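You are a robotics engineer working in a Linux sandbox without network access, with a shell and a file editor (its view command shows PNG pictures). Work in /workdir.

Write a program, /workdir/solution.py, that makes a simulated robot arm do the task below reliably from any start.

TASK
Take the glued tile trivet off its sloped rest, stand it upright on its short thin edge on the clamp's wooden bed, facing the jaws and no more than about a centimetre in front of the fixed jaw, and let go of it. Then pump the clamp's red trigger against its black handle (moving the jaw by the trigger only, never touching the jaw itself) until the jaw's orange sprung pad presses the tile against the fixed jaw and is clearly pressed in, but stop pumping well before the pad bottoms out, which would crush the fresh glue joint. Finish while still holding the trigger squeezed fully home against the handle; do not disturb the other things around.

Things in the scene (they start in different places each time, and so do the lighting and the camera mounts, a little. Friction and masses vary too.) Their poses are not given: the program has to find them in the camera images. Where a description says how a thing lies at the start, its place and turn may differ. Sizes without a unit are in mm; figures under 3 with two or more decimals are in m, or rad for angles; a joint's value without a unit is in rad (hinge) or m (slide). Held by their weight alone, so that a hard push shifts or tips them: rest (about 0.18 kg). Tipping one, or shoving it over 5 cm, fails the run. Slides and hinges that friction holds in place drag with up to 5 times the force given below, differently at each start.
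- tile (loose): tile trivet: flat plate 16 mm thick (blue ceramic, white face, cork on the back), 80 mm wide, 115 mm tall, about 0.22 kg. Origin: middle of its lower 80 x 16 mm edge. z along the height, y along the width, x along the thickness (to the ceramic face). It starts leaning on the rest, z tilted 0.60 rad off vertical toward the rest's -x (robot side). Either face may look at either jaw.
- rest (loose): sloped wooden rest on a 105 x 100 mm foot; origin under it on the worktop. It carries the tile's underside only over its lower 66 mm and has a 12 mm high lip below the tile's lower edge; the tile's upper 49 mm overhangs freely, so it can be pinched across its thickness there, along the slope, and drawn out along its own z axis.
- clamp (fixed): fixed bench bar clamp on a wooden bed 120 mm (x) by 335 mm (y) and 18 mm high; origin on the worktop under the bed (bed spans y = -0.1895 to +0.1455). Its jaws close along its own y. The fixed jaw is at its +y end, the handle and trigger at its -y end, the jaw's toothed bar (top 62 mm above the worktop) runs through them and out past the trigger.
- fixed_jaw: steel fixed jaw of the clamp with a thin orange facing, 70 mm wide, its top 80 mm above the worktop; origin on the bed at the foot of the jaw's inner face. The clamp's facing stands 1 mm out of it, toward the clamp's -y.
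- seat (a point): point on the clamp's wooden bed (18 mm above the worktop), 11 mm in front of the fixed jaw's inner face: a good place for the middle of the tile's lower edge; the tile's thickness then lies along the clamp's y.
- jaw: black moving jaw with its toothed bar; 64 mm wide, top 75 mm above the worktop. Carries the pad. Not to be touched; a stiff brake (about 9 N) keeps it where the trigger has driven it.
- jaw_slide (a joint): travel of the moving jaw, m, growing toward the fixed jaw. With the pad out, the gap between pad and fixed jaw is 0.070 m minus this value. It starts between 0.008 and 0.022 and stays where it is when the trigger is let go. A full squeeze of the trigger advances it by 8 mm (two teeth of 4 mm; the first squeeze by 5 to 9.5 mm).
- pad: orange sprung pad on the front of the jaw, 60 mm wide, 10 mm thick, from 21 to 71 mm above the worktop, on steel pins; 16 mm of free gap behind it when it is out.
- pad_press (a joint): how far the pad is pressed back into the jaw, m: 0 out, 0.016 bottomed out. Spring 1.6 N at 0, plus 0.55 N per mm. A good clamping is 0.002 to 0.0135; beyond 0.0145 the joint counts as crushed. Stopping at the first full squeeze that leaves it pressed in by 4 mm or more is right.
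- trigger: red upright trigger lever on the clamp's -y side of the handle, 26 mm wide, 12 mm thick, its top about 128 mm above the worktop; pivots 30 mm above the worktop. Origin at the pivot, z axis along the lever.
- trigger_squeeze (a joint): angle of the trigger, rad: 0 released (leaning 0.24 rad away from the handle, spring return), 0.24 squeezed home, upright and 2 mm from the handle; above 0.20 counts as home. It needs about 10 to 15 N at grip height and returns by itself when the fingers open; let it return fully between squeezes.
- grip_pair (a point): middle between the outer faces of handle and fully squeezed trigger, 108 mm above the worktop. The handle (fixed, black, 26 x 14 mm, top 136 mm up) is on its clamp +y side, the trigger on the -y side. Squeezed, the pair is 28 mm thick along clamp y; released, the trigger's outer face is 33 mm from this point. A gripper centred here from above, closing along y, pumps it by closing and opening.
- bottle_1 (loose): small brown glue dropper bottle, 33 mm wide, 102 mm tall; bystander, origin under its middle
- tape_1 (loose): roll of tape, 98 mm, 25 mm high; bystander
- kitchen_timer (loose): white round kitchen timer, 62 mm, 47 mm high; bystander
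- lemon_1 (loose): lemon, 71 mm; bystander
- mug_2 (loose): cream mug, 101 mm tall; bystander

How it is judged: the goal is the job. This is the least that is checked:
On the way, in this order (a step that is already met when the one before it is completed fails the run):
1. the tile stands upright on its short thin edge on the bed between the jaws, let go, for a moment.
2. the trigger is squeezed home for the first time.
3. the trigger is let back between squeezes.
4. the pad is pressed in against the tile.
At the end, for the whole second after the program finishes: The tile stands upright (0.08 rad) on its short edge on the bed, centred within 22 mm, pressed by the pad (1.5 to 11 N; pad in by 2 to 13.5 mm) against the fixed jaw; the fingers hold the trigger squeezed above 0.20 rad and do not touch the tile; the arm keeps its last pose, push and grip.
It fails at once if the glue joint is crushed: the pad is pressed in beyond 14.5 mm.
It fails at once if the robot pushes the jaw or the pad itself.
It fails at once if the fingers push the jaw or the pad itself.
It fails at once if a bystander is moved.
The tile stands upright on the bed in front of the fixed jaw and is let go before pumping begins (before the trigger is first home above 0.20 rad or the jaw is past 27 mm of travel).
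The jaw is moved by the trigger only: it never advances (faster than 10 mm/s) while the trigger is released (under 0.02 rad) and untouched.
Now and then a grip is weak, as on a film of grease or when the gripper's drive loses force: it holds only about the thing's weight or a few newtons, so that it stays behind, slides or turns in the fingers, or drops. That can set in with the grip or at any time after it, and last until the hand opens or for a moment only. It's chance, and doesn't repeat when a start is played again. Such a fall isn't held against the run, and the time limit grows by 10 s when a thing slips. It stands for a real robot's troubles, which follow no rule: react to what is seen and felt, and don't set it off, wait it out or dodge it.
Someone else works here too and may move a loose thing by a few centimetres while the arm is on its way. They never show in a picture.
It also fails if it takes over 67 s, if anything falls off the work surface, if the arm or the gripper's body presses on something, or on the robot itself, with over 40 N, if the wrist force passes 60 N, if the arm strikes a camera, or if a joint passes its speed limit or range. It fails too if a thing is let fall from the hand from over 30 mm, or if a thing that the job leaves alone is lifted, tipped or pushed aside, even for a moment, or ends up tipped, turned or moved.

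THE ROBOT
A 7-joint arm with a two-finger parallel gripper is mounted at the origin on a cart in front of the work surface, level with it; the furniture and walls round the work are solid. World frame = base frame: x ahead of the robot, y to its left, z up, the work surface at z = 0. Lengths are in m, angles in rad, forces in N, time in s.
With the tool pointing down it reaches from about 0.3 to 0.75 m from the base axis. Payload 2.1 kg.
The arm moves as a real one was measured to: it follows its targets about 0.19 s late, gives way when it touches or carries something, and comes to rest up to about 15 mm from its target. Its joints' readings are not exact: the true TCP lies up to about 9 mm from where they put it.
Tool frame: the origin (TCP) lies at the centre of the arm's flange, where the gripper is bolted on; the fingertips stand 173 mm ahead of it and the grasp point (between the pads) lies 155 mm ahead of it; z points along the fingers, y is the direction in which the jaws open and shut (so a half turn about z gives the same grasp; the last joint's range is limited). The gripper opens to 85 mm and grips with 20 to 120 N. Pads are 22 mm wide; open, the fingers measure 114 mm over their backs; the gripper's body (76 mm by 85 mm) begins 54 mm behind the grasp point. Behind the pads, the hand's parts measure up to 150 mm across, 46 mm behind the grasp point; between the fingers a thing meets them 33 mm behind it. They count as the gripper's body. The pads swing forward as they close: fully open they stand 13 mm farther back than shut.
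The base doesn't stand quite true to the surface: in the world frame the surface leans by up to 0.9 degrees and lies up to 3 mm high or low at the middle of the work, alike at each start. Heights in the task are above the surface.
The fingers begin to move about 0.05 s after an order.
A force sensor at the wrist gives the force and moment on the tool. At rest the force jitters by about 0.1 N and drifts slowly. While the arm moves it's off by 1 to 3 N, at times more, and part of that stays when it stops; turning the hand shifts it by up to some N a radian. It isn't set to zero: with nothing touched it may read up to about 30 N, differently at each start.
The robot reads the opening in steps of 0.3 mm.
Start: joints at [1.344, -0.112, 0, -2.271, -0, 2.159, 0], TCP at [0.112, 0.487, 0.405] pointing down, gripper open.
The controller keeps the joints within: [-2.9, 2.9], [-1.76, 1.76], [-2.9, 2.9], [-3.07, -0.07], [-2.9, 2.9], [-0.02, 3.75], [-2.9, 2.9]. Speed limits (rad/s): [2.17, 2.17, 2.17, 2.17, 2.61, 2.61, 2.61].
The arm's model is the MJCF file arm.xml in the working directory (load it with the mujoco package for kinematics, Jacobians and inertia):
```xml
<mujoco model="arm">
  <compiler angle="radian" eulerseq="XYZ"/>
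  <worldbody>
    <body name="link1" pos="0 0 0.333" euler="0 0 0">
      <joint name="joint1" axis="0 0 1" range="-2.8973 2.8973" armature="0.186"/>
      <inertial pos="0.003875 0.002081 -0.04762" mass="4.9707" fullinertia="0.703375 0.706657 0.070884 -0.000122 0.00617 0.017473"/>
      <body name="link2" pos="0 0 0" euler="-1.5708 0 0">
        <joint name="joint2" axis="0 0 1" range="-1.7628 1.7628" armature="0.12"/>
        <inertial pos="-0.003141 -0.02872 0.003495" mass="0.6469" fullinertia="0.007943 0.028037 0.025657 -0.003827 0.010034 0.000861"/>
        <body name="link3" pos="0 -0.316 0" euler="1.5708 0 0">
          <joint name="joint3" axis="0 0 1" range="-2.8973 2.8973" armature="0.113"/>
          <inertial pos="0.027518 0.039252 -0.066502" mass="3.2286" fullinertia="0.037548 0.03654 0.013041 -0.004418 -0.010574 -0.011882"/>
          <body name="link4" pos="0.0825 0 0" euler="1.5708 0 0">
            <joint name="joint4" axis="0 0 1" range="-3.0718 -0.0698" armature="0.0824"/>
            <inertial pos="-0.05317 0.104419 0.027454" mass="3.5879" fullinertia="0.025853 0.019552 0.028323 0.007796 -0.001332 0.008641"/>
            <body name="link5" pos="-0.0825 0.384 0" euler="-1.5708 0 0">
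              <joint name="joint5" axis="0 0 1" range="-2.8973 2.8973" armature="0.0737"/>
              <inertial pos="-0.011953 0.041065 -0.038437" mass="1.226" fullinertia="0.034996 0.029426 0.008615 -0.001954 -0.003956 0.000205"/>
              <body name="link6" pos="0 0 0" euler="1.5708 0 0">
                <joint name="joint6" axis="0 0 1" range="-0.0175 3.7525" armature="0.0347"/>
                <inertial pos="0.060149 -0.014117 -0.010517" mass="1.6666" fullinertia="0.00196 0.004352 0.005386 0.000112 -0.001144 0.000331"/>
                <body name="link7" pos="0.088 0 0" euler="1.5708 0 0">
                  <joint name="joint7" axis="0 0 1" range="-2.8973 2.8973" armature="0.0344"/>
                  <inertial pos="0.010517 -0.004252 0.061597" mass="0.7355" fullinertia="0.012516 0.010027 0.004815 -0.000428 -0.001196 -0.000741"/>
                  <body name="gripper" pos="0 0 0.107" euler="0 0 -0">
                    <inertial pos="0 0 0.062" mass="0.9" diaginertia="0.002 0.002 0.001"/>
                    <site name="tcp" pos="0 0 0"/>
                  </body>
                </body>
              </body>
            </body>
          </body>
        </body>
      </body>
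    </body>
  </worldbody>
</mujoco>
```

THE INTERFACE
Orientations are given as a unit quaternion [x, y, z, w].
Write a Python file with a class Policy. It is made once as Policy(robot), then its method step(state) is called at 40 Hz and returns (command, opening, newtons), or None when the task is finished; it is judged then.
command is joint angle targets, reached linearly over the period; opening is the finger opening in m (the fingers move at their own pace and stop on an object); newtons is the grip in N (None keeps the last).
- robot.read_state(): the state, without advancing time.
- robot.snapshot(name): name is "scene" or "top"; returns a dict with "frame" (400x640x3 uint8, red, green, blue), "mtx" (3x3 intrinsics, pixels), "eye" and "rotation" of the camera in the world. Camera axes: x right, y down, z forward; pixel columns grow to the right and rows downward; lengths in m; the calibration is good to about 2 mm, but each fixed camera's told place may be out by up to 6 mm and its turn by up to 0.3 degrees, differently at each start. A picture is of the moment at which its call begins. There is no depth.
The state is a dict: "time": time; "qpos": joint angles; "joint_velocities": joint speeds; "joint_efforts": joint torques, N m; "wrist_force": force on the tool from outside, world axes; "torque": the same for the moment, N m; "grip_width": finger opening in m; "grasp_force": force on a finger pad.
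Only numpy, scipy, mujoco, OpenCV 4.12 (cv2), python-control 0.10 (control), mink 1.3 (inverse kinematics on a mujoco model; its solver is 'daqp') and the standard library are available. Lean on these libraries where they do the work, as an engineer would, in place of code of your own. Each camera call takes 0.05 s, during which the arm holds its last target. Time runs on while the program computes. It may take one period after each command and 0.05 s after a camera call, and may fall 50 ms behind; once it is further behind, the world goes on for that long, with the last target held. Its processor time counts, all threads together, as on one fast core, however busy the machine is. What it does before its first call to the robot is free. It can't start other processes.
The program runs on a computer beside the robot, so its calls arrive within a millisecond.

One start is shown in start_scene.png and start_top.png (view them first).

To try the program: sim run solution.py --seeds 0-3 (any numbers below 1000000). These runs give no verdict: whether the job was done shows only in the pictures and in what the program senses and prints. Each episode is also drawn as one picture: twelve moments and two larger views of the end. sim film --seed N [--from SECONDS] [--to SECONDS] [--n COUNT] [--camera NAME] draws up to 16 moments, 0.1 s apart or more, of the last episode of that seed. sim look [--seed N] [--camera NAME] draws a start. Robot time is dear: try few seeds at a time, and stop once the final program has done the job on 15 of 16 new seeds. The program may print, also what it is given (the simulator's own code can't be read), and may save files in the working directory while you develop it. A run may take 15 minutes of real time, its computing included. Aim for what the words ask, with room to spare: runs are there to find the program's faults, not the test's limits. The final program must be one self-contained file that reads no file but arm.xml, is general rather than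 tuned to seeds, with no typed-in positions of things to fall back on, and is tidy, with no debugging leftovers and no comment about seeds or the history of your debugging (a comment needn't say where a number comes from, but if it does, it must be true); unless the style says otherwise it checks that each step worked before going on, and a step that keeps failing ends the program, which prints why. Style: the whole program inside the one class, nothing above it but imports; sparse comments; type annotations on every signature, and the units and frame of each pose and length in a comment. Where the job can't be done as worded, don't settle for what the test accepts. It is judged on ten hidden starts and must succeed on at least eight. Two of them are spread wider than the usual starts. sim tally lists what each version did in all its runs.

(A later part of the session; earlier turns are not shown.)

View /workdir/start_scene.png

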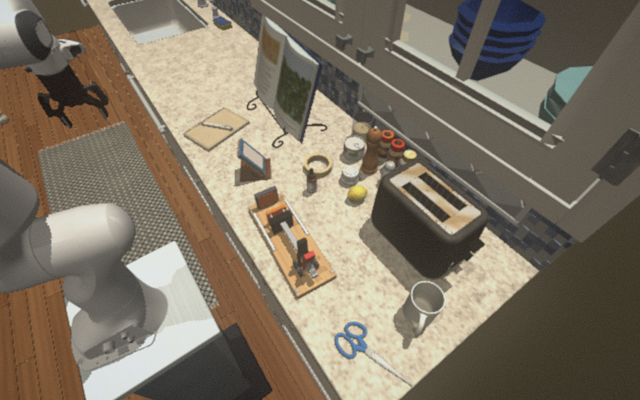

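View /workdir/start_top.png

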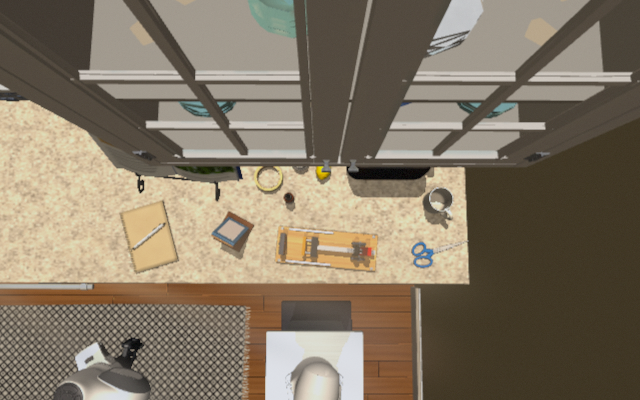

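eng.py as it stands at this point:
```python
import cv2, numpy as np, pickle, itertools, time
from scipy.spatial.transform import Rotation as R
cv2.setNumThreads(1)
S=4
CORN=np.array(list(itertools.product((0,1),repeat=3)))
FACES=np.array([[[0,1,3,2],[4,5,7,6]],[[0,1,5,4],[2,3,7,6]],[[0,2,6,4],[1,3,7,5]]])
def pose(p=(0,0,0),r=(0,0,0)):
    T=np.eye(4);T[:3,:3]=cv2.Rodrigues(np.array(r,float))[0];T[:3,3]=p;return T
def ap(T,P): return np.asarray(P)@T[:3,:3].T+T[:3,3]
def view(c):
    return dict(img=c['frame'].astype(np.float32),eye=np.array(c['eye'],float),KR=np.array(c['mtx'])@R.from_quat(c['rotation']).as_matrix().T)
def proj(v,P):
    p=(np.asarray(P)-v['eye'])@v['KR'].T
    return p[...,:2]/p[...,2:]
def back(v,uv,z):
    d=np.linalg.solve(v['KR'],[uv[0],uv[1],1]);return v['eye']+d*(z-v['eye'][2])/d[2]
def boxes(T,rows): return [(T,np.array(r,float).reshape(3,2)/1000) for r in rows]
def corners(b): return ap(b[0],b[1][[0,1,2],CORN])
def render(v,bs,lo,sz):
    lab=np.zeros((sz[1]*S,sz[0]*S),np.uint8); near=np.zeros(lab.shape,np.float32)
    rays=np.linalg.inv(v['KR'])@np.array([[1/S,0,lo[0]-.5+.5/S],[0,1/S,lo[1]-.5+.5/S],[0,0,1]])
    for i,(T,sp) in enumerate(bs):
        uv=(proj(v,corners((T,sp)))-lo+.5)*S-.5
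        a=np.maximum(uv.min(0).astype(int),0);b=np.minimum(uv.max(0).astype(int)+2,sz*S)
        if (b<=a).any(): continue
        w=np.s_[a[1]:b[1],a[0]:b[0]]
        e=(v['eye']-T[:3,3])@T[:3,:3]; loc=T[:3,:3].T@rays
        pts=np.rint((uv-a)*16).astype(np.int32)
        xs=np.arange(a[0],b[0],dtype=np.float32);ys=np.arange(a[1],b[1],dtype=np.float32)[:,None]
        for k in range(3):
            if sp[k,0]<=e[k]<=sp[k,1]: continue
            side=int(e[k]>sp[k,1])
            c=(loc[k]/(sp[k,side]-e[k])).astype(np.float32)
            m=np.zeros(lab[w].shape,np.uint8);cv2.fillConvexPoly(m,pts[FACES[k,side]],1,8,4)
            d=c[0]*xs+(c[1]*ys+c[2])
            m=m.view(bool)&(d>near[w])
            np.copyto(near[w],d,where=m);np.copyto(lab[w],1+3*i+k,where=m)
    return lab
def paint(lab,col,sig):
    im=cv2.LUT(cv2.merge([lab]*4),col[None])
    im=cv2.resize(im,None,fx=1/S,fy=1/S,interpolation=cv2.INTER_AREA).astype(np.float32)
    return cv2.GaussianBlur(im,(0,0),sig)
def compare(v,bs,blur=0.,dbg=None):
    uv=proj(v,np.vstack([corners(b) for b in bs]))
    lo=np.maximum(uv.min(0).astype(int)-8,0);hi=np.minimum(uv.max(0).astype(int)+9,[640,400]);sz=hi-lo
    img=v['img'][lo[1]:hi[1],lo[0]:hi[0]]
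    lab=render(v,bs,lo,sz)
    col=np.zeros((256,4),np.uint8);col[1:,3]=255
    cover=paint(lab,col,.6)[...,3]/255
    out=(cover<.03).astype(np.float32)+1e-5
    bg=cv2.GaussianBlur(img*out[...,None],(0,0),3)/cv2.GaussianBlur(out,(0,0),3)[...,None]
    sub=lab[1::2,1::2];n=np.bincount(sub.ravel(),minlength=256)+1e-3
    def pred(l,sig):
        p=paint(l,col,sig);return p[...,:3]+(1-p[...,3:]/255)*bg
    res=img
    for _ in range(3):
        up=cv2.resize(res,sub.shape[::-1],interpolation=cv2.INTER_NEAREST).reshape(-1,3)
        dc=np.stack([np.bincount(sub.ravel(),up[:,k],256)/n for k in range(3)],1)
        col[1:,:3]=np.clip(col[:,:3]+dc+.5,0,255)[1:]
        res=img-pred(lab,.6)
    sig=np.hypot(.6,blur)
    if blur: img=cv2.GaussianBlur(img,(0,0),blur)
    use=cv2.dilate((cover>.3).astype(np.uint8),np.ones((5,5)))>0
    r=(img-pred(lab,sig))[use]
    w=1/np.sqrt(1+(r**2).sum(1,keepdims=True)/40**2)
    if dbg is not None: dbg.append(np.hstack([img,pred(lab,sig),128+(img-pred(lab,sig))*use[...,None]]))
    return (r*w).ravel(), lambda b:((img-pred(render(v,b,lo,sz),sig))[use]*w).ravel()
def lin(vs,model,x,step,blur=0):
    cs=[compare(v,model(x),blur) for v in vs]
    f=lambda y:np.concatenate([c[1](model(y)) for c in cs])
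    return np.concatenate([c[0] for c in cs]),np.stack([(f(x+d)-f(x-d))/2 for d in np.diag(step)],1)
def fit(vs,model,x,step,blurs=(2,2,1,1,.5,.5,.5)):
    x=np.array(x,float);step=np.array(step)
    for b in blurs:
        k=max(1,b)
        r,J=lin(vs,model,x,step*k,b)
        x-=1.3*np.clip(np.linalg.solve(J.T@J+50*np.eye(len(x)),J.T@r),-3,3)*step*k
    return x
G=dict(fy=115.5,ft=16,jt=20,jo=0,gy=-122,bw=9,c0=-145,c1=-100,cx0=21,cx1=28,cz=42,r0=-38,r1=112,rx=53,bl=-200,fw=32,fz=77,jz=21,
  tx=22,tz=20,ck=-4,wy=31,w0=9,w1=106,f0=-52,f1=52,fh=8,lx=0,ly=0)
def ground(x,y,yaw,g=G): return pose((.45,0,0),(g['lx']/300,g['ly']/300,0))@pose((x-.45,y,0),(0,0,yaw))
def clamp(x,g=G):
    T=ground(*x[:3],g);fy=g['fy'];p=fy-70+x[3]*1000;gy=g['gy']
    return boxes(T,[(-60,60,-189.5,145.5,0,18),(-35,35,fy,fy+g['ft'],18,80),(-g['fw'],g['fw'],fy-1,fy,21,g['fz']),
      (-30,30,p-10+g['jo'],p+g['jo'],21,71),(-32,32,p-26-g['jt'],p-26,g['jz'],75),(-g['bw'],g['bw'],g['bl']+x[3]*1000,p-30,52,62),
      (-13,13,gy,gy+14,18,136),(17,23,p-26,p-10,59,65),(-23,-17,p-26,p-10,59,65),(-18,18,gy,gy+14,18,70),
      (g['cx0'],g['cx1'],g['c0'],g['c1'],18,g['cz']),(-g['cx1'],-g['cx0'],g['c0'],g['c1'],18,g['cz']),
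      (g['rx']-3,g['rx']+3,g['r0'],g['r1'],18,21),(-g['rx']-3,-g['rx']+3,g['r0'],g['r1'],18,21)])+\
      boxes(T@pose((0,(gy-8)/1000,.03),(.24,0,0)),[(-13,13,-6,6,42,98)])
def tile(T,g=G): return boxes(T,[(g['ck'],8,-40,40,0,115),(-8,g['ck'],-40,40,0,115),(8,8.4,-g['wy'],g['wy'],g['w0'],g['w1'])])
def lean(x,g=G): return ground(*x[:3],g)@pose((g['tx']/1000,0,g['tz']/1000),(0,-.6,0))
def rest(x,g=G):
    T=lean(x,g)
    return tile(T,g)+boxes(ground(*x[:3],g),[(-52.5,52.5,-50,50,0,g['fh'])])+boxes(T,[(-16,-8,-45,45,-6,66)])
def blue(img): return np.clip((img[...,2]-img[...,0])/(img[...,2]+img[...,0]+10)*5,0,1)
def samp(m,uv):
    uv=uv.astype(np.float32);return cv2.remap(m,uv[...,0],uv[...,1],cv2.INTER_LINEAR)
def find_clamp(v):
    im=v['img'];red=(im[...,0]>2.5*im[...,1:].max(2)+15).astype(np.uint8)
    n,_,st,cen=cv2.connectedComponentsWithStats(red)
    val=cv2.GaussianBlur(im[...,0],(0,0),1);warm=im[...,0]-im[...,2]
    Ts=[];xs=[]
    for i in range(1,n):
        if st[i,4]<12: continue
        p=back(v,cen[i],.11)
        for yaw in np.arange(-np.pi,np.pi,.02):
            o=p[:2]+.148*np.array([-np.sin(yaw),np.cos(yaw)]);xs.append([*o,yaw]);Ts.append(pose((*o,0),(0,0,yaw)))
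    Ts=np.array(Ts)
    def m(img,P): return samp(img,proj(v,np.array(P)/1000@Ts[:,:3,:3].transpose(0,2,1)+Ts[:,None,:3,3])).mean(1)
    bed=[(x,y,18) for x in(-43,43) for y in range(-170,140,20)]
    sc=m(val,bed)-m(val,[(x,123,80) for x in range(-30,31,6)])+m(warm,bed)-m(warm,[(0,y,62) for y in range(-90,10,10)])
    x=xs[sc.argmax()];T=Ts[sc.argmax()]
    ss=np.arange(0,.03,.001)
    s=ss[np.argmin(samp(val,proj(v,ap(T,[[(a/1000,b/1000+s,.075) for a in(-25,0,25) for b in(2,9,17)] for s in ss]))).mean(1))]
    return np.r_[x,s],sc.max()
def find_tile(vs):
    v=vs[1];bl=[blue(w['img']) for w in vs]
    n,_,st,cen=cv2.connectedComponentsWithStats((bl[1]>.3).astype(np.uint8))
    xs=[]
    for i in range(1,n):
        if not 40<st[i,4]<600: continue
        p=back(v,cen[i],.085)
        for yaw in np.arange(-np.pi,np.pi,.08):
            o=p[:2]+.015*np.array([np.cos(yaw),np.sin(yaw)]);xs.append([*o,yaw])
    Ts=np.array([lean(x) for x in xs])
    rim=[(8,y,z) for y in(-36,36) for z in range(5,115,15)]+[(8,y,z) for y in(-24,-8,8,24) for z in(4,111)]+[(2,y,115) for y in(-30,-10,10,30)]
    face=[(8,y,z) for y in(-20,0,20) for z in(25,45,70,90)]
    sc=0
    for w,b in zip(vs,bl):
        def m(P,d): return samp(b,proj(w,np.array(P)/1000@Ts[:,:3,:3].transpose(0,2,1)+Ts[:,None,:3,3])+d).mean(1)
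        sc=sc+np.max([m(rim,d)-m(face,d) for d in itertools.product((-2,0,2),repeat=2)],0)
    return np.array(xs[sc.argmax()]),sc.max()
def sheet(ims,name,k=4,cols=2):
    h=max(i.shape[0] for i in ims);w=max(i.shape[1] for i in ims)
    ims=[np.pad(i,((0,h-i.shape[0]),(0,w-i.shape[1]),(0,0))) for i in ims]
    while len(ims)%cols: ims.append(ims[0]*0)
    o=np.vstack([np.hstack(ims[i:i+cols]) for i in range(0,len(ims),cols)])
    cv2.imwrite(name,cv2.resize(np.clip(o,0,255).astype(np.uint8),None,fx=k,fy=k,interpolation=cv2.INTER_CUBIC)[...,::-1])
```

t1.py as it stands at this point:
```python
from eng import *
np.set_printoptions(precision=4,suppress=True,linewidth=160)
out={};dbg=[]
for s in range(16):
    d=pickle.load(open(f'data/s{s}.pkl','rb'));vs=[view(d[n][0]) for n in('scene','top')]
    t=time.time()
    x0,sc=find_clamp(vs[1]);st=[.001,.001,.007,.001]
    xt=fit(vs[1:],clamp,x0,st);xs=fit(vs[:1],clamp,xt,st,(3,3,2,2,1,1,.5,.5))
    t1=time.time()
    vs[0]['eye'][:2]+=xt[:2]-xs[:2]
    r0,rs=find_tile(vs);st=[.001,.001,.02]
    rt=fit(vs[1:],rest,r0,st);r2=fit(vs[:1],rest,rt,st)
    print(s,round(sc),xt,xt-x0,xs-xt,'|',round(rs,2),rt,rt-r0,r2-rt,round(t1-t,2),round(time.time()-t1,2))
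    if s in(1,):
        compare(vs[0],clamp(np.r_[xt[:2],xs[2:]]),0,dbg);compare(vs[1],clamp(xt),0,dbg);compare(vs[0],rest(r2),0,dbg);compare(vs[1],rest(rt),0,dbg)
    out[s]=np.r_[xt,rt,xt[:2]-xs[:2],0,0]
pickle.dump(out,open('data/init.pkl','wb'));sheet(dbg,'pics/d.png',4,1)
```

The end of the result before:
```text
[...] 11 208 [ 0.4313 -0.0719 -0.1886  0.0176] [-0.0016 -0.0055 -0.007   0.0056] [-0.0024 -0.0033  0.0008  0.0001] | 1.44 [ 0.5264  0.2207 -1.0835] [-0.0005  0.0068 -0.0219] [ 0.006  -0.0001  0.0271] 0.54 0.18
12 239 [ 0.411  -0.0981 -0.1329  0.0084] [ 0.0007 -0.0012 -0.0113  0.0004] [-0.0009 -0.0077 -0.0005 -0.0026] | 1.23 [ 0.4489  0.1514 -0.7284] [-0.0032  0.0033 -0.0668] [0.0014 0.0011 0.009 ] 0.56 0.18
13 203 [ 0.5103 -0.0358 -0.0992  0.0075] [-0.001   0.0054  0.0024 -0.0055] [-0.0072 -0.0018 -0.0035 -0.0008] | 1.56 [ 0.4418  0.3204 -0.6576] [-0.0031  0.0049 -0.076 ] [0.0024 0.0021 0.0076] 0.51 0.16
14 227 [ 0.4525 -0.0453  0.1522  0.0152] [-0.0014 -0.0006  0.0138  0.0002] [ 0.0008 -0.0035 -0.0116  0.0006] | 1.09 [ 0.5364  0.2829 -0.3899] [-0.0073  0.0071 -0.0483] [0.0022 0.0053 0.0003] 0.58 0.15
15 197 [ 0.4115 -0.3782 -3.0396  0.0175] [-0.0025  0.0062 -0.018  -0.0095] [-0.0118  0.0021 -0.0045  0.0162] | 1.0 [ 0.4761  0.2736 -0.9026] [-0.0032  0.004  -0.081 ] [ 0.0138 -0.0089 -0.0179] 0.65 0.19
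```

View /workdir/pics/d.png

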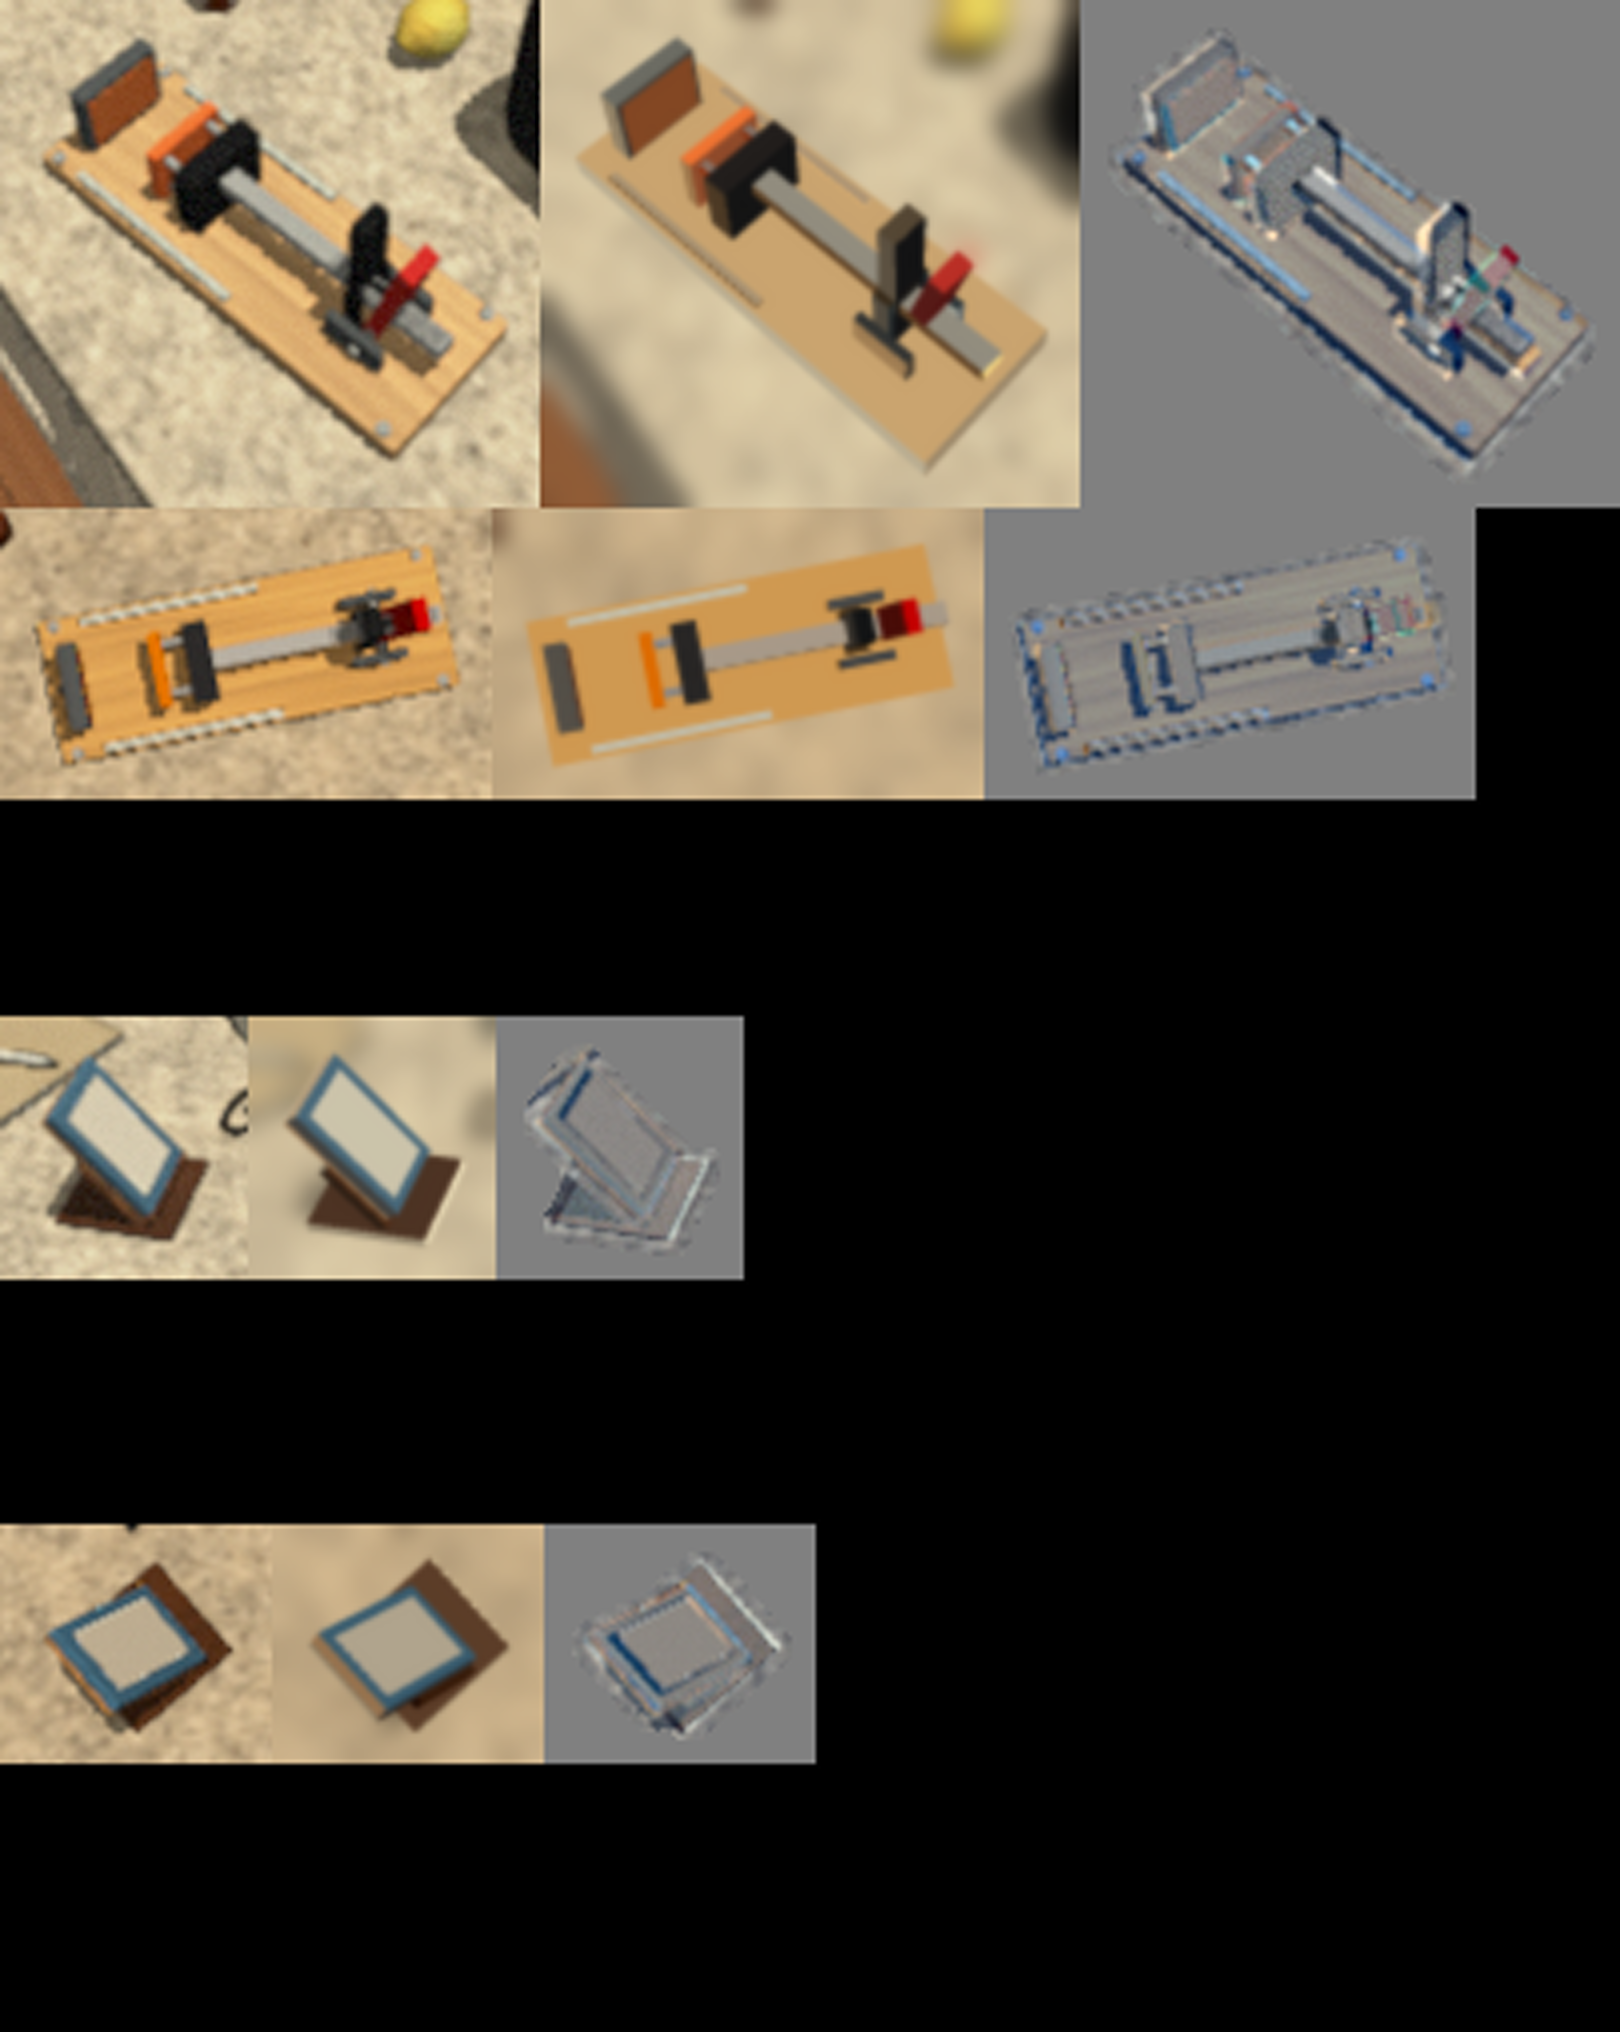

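```bash
cd /workdir; python - <<'E'
t=open('eng.py').read()
t=t.replace("""    return dict(img=c['frame'].astype(np.float32),eye=np.array(c['eye'],float),KR=np.array(c['mtx'])@R.from_quat(c['rotation']).as_matrix().T)""",
"""    v=dict(img=c['frame'].astype(np.float32),eye=np.array(c['eye'],float),KR=np.array(c['mtx'])@R.from_quat(c['rotation']).as_matrix().T)
    v['light']=np.median(samp(v['img'],proj(v,np.mgrid[.38:.6:.01,-.4:.45:.01,0:1].reshape(3,1,-1).T)),(0,1))
    return v
PAL=dict(wood=(1.1,.88,.6),steel=(.38,.42,.5),facing=(.65,.35,.2),orange=(1.2,.65,.25),black=(.17,.19,.22),bar=(.9,.98,1.15),rail=(1.1,1.2,1.35),red=(.8,.1,.12),blue=(.3,.52,.8),cork=(.7,.55,.4),white=(.88,.92,1.),brown=(.42,.27,.2))""")
t=t.replace("np.array(r,float).reshape(3,2)/1000)","np.array(r[:6],float).reshape(3,2)/1000,r[6])").replace("for i,(T,sp) in","for i,(T,sp,_) in")
t=t.replace("""    res=img
    for _ in range(3):""","""    col[1:1+3*len(bs),:3]=np.repeat(np.clip([PAL[b[2]]*v['light'] for b in bs],0,255),3,0)
    res=img-pred(lab,.5)
    for _ in range(2 if blur<1 else 0):""").replace("minlength=256)+1e-3","minlength=256)+12").replace("res=img-pred(lab,.6)","res=img-pred(lab,.5)").replace("hypot(.6","hypot(.5")
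a=t.index("def clamp(");b=t.index("def blue")
t=t[:a]+'''def clamp(x,g=G):
    T=ground(*x[:3],g);fy=g['fy'];p=fy-70+x[3]*1000;gy=g['gy']
    return boxes(T,[(-60,60,-189.5,145.5,0,17,'brown'),(-60,60,-189.5,145.5,17,18,'wood'),(-35,35,fy,fy+g['ft'],18,80,'steel'),(-g['fw'],g['fw'],fy-1,fy,21,g['fz'],'facing'),
      (-30,30,p-10+g['jo'],p+g['jo'],21,71,'orange'),(-32,32,p-26-g['jt'],p-26,g['jz'],75,'black'),(-g['bw'],g['bw'],g['bl']+x[3]*1000,p-30,g['bz'],62,'bar'),
      (-13,13,gy,gy+14,18,136,'black'),(g['px']-3,g['px']+3,p-26,p-10,g['pz']-5,g['pz'],'bar'),(-g['px']-3,-g['px']+3,p-26,p-10,g['pz']-5,g['pz'],'bar'),(-g['hw'],g['hw'],gy,gy+14,18,g['hz'],'black'),
      (g['cx0'],g['cx1'],g['c0'],g['c1'],18,g['cz'],'steel'),(-g['cx1'],-g['cx0'],g['c0'],g['c1'],18,g['cz'],'steel'),
      (g['rx']-3,g['rx']+3,g['r0'],g['r1'],18,21,'rail'),(-g['rx']-3,-g['rx']+3,g['r0'],g['r1'],18,21,'rail')])+\\
      boxes(T@pose((0,(gy-8)/1000,.03),(.24,0,0)),[(-13,13,-6,6,42,98,'red'),(-14,-10,-6,6,0,42,'red'),(10,14,-6,6,0,42,'red')])
def tile(T,g=G): return boxes(T,[(g['ck'],8,-40,40,0,115,'blue'),(-8,g['ck'],-40,40,0,115,'cork'),(8,8.4,-g['wy'],g['wy'],g['w0'],g['w1'],'white')])
def lean(x,g=G): return ground(*x[:3],g)@pose((g['tx']/1000,0,g['tz']/1000),(0,-.6,0))
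def rest(x,g=G):
    T=lean(x,g)
    return tile(T,g)+boxes(ground(*x[:3],g),[(-52.5,52.5,-50,50,0,g['fh'],'brown')])+boxes(T,[(g['sx'],-8,-g['sw'],g['sw'],-6,66,'brown'),(-8,4,-g['sw'],g['sw'],-6,0,'brown')])
'''+t[b:]
t=t.replace("f0=-52,f1=52,","sx=-16,sw=45,bz=52,px=20,pz=65,hw=18,hz=70,").replace("tx=22,tz=20","tx=28,tz=20").replace("w1=106","w1=105").replace("bl=-200","bl=-190")
t=t.replace("""    sc=m(val,bed)-m(val,[(x,123,80) for x in range(-30,31,6)])+m(warm,bed)-m(warm,[(0,y,62) for y in range(-90,10,10)])""",
"""    sc=np.minimum(m(val,bed)-m(val,[(x,123,80) for x in range(-30,31,6)]),2*(m(warm,bed)-m(warm,[(0,y,62) for y in range(-90,10,10)])))""").replace("warm=im[...,0]-im[...,2]","warm=np.maximum(im[...,0]-im[...,2],0)")
open('eng.py','w').write(t)
E
cat > t2.py <<'E'
from eng import *
from multiprocessing import Pool
np.set_printoptions(precision=4,suppress=True,linewidth=160)
X=pickle.load(open('data/init.pkl','rb'));keys=list(G)
V={s:[view(pickle.load(open(f'data/s{s}.pkl','rb'))[n][0]) for n in('scene','top')] for s in X}
st=np.r_[.001,.001,.007,.001,.001,.001,.02,.001,.001,.003,.005,np.ones(len(keys))]
def mod(k,f):
    def m(y):
        g=dict(zip(keys,y[11:]));b=clamp(y[:4],g) if f==0 else rest(y[4:7],g)
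        if k==0:
            D=pose(np.r_[-y[7:9],0]+y[9]*np.array([-.25,-.5,.8]))@pose((.45,0,0),(0,0,y[10]))@pose((-.45,0,0));b=[(D@a,c,d) for a,c,d in b]
        return b
    return m
def one(a):
    s,x=a;H=0;g=0
    for k in(0,1):
        for f in(0,1):
            r,J=lin([V[s][k]],mod(k,f),x,st,.4);H=H+J.T.astype(float)@J;g=g+J.T@r
    for i in(9,10): H[i,i]+=2000;g[i]+=2000*x[i]/st[i]
    return H,g
gv=np.array([G[k] for k in keys],float)
with Pool(4) as p:
  for it in range(16):
    o=p.map(one,[(s,np.r_[X[s],gv]) for s in X]);A=np.eye(len(gv))*300;b=0
    for H,g in o:
        K=H[11:,:11]@np.linalg.inv(H[:11,:11]);A+=H[11:,11:]-K@H[:11,11:];b=b+g[11:]-K@g[:11]
    d=np.clip(-np.linalg.solve(A,b),-2,2);gv+=1.5*d
    for s,(H,g) in zip(X,o): X[s]=X[s]-1.5*np.linalg.solve(H[:11,:11],g[:11]+H[:11,11:]@d)*st[:11]
    if it%5==0: print({k:round(float(v),1) for k,v in zip(keys,gv)})
for s in X: print(s,X[s])
dbg=[]
for f in(0,1):
  for k in(0,1): compare(V[3][k],mod(k,f)(np.r_[X[3],gv]),0,dbg)
sheet(dbg,'pics/d.png',3,1)
E
export OMP_NUM_THREADS=1 OPENBLAS_NUM_THREADS=1; python t1.py; time python t2.py
```

View /workdir/pics/d.png

```text
0 108 [ 0.4821 -0.1447 -0.0917  0.0093] [-0.0018 -0.0042  0.0099  0.0033] [-0.005  -0.0012 -0.005  -0.0001] | 1.32 [ 0.5273  0.1856 -0.5669] [-0.0049  0.0071  0.0147] [ 0.0009  0.0023 -0.0048] 0.74 0.15
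1 129 [ 0.458  -0.0584  0.177   0.0104] [-0.0008 -0.     -0.0014 -0.0006] [ 0.0065 -0.011  -0.0031  0.0002] | 1.38 [ 0.4786  0.3293 -0.8694] [-0.0015  0.0129  0.0322] [-0.0002  0.0043  0.0188] 0.59 0.15
2 117 [ 0.4659 -0.033  -0.1628  0.0143] [-0.0018 -0.0061  0.0188  0.0073] [-0.0086  0.0006 -0.0051 -0.0008] | 1.49 [ 0.5291  0.2162 -0.579 ] [-0.0061  0.0062  0.0026] [0.0013 0.0022 0.028 ] 0.55 0.14
3 125 [ 0.4561 -0.1339  0.0361  0.0132] [ 0.0004 -0.0038 -0.0023  0.0032] [-0.0004  0.0033 -0.0081 -0.0005] | 1.55 [ 0.5099  0.1613 -0.9373] [-0.0013  0.0096  0.0443] [-0.0006 -0.0006  0.0268] 0.59 0.16
4 105 [ 0.4197 -0.094  -0.0041  0.0195] [-0.0002 -0.003  -0.0025  0.0025] [ 0.0016 -0.003   0.0028 -0.0002] | 1.29 [ 0.4988  0.2254 -0.6698] [-0.0055  0.0074 -0.0082] [-0.0007  0.0032  0.0247] 0.59 0.16
5 110 [ 0.4925 -0.1408  0.1754  0.0089] [ 0.001  -0.0012 -0.003   0.0009] [ 0.0031 -0.004   0.0033  0.0003] | 1.32 [ 0.5283  0.1528 -0.4632] [-0.0049  0.0078  0.0384] [-0.0017  0.0044  0.0123] 0.66 0.16
6 89 [ 0.4186 -0.0493 -0.1551  0.0136] [ 0.0025  0.005  -0.0135 -0.0054] [ 0.0011  0.0048 -0.0053 -0.0001] | 1.2 [ 0.4689  0.2422 -0.237 ] [-0.0051  0.0033 -0.0554] [0.0014 0.0027 0.0119] 0.57 0.17
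7 109 [ 0.4698 -0.0103 -0.107   0.0098] [ 0.0007 -0.0021 -0.0054  0.0018] [-0.0056 -0.0008 -0.0087 -0.0008] | 1.5 [ 0.5058  0.3072 -0.5965] [-0.0049  0.0095 -0.0149] [0.0024 0.0009 0.0158] 0.53 0.17
8 99 [ 0.4446 -0.0238  0.1146  0.0089] [ 0.0015 -0.0041 -0.0038  0.0049] [ 0.006   0.0006 -0.0036 -0.0009] | 1.12 [ 0.4912  0.2298 -0.9303] [-0.0026  0.0085 -0.0288] [-0.0003 -0.0012  0.0404] 0.57 0.18
9 113 [0.4458 0.0075 0.0426 0.0156] [-0.0002 -0.0027  0.0042  0.0036] [-0.0108  0.001  -0.0045  0.0003] | 1.47 [ 0.496   0.3533 -0.4156] [-0.0055  0.0072  0.006 ] [0.0019 0.0062 0.0053] 0.56 0.17
10 104 [ 0.4696 -0.093  -0.1412  0.0148] [-0.0009  0.0073  0.0004 -0.0072] [ 0.0023 -0.0011 -0.0057 -0.0002] | 0.72 [ 0.481   0.2665 -0.3646] [-0.0033  0.0028 -0.023 ] [0.0019 0.0062 0.0106] 0.57 0.13
11 103 [ 0.4319 -0.0716 -0.1886  0.0173] [-0.001  -0.0052 -0.007   0.0053] [ 0.0009 -0.0032 -0.0068  0.0004] | 1.53 [ 0.5249  0.2223 -1.0726] [-0.002   0.0084 -0.011 ] [0.0017 0.0003 0.0224] 0.55 0.17
12 119 [ 0.411  -0.0982 -0.1322  0.0084] [ 0.0007 -0.0014 -0.0106  0.0004] [-0.0003 -0.0082  0.0009 -0.0021] | 1.19 [ 0.4463  0.1538 -0.7212] [-0.0058  0.0057 -0.0596] [ 0.0006 -0.0002  0.0278] 0.57 0.17
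13 101 [ 0.5104 -0.0359 -0.0978  0.0077] [ 0.002   0.0051 -0.0162 -0.0043] [-0.0066 -0.0022 -0.006  -0.0006] | 1.68 [ 0.4384  0.3225 -0.6452] [-0.0065  0.007  -0.0636] [0.0016 0.0022 0.0272] 0.54 0.15
14 124 [ 0.4526 -0.0455  0.1531  0.0153] [-0.0013 -0.0008  0.0147  0.0003] [ 0.001  -0.0036 -0.0126  0.0007] | 1.17 [ 0.5361  0.2826 -0.3847] [-0.0076  0.0067 -0.0431] [0.0012 0.0048 0.0054] 0.6 0.14
15 88 [ 0.4229 -0.0838 -0.1798  0.0142] [-0.0001  0.0081  0.0018 -0.0078] [ 0.0001 -0.0073 -0.0079 -0.0012] | 1.39 [ 0.474   0.2763 -0.8946] [-0.0053  0.0067 -0.073 ] [0.0034 0.0027 0.0209] 0.56 0.17
{'fy': 115.5, 'ft': 15.1, 'jt': 20.3, 'jo': 1.3, 'gy': -122.4, 'bw': 8.1, 'c0': -147.4, 'c1': -102.9, 'cx0': 20.7, 'cx1': 28.3, 'cz': 42.5, 'r0': -38.3, 'r1': 110.8, 'rx': 52.9, 'bl': -190.2, 'fw': 31.2, 'fz': 77.3, 'jz': 20.0, 'tx': 29.5, 'tz': 19.9, 'ck': -3.5, 'wy': 29.6, 'w0': 11.2, 'w1': 102.7, 'sx': -19.0, 'sw': 44.6, 'bz': 49.0, 'px': 20.0, 'pz': 65.7, 'hw': 17.2, 'hz': 70.5, 'fh': 5.1, 'lx': 1.5, 'ly': -0.1}
{'fy': 115.8, 'ft': 15.3, 'jt': 20.4, 'jo': 1.7, 'gy': -121.1, 'bw': 7.8, 'c0': -148.0, 'c1': -103.2, 'cx0': 20.2, 'cx1': 28.6, 'cz': 41.9, 'r0': -38.1, 'r1': 110.8, 'rx': 53.1, 'bl': -190.4, 'fw': 30.7, 'fz': 77.5, 'jz': 19.2, 'tx': 30.1, 'tz': 18.5, 'ck': -1.4, 'wy': 28.7, 'w0': 13.4, 'w1': 103.6, 'sx': -29.1, 'sw': 44.7, 'bz': 34.0, 'px': 20.1, 'pz': 67.1, 'hw': 16.0, 'hz': 72.2, 'fh': 3.2, 'lx': 5.2, 'ly': 1.1}
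{'fy': 115.8, 'ft': 15.5, 'jt': 20.5, 'jo': 1.7, 'gy': -120.7, 'bw': 7.6, 'c0': -148.0, 'c1': -103.0, 'cx0': 20.1, 'cx1': 28.7, 'cz': 42.0, 'r0': -38.2, 'r1': 110.6, 'rx': 53.1, 'bl': -191.1, 'fw': 30.7, 'fz': 77.7, 'jz': 19.1, 'tx': 29.9, 'tz': 18.0, 'ck': -1.5, 'wy': 28.7, 'w0': 13.3, 'w1': 104.1, 'sx': -31.3, 'sw': 44.8, 'bz': 23.8, 'px': 20.1, 'pz': 66.8, 'hw': 15.6, 'hz': 72.8, 'fh': 2.6, 'lx': 6.4, 'ly': 1.9}
{'fy': 115.7, 'ft': 15.5, 'jt': 20.5, 'jo': 1.7, 'gy': -120.8, 'bw': 7.6, 'c0': -148.1, 'c1': -103.0, 'cx0': 20.1, 'cx1': 28.7, 'cz': 41.9, 'r0': -38.3, 'r1': 111.0, 'rx': 53.2, 'bl': -191.1, 'fw': 30.8, 'fz': 77.9, 'jz': 18.9, 'tx': 29.8, 'tz': 18.1, 'ck': -1.5, 'wy': 28.7, 'w0': 13.2, 'w1': 104.0, 'sx': -31.5, 'sw': 44.7, 'bz': 22.5, 'px': 20.1, 'pz': 66.8, 'hw': 15.6, 'hz': 72.5, 'fh': 2.5, 'lx': 6.4, 'ly': 1.9}
0 [ 0.4822 -0.1437 -0.0939  0.0091  0.5268  0.1864 -0.5789  0.0045  0.0002 -0.0041  0.0035]
1 [ 0.4581 -0.0583  0.1761  0.0114  0.4781  0.329  -0.8593 -0.0059  0.0108 -0.0097  0.0063]
2 [ 0.4661 -0.031  -0.1644  0.0131  0.5286  0.2169 -0.5744  0.0079 -0.0025 -0.0134  0.0023]
3 [ 0.4561 -0.1331  0.0328  0.0137  0.5096  0.1621 -0.9379  0.0008 -0.0029 -0.0155  0.0059]
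4 [ 0.4195 -0.0936 -0.0061  0.02    0.4988  0.2261 -0.6692 -0.0005  0.0025 -0.0086  0.0101]
5 [ 0.4926 -0.1411  0.1757  0.0097  0.5282  0.1532 -0.4719 -0.0021  0.0035 -0.008   0.0139]
6 [ 0.4185 -0.0487 -0.1553  0.0142  0.4686  0.2424 -0.2372 -0.0008 -0.0051 -0.0078 -0.0003]
7 [ 0.4697 -0.0097 -0.1084  0.0105  0.505   0.3073 -0.5953  0.0054  0.0007 -0.015  -0.0014]
8 [ 0.4445 -0.023   0.1146  0.0097  0.4905  0.2306 -0.9278 -0.0059  0.0005 -0.0142  0.0049]
9 [ 0.4452  0.0081  0.0436  0.0158  0.4953  0.353  -0.4207  0.0105 -0.0017 -0.0053  0.0034]
10 [ 0.4696 -0.0929 -0.143   0.015   0.4807  0.2668 -0.3595 -0.0029 -0.0005 -0.004   0.0042]
11 [ 0.4319 -0.0699 -0.1907  0.0166  0.5244  0.2235 -1.0664 -0.0015  0.0025 -0.0116  0.0007]
12 [ 0.4108 -0.0978 -0.1339  0.0088  0.4465  0.1548 -0.7217  0.0015  0.0093 -0.0135  0.0065]
13 [ 0.5104 -0.0354 -0.0984  0.0083  0.4376  0.3227 -0.6396  0.0059  0.0021 -0.0113  0.0039]
14 [ 0.4525 -0.045   0.1492  0.0159  0.5353  0.2828 -0.3916 -0.0011  0.0024 -0.0081  0.0015]
15 [ 0.4227 -0.0839 -0.182   0.015   0.4734  0.2771 -0.8853 -0.0006  0.0069 -0.01   -0.0021]

real	1m2.856s
user	3m59.912s
sys	0m1.815s
```

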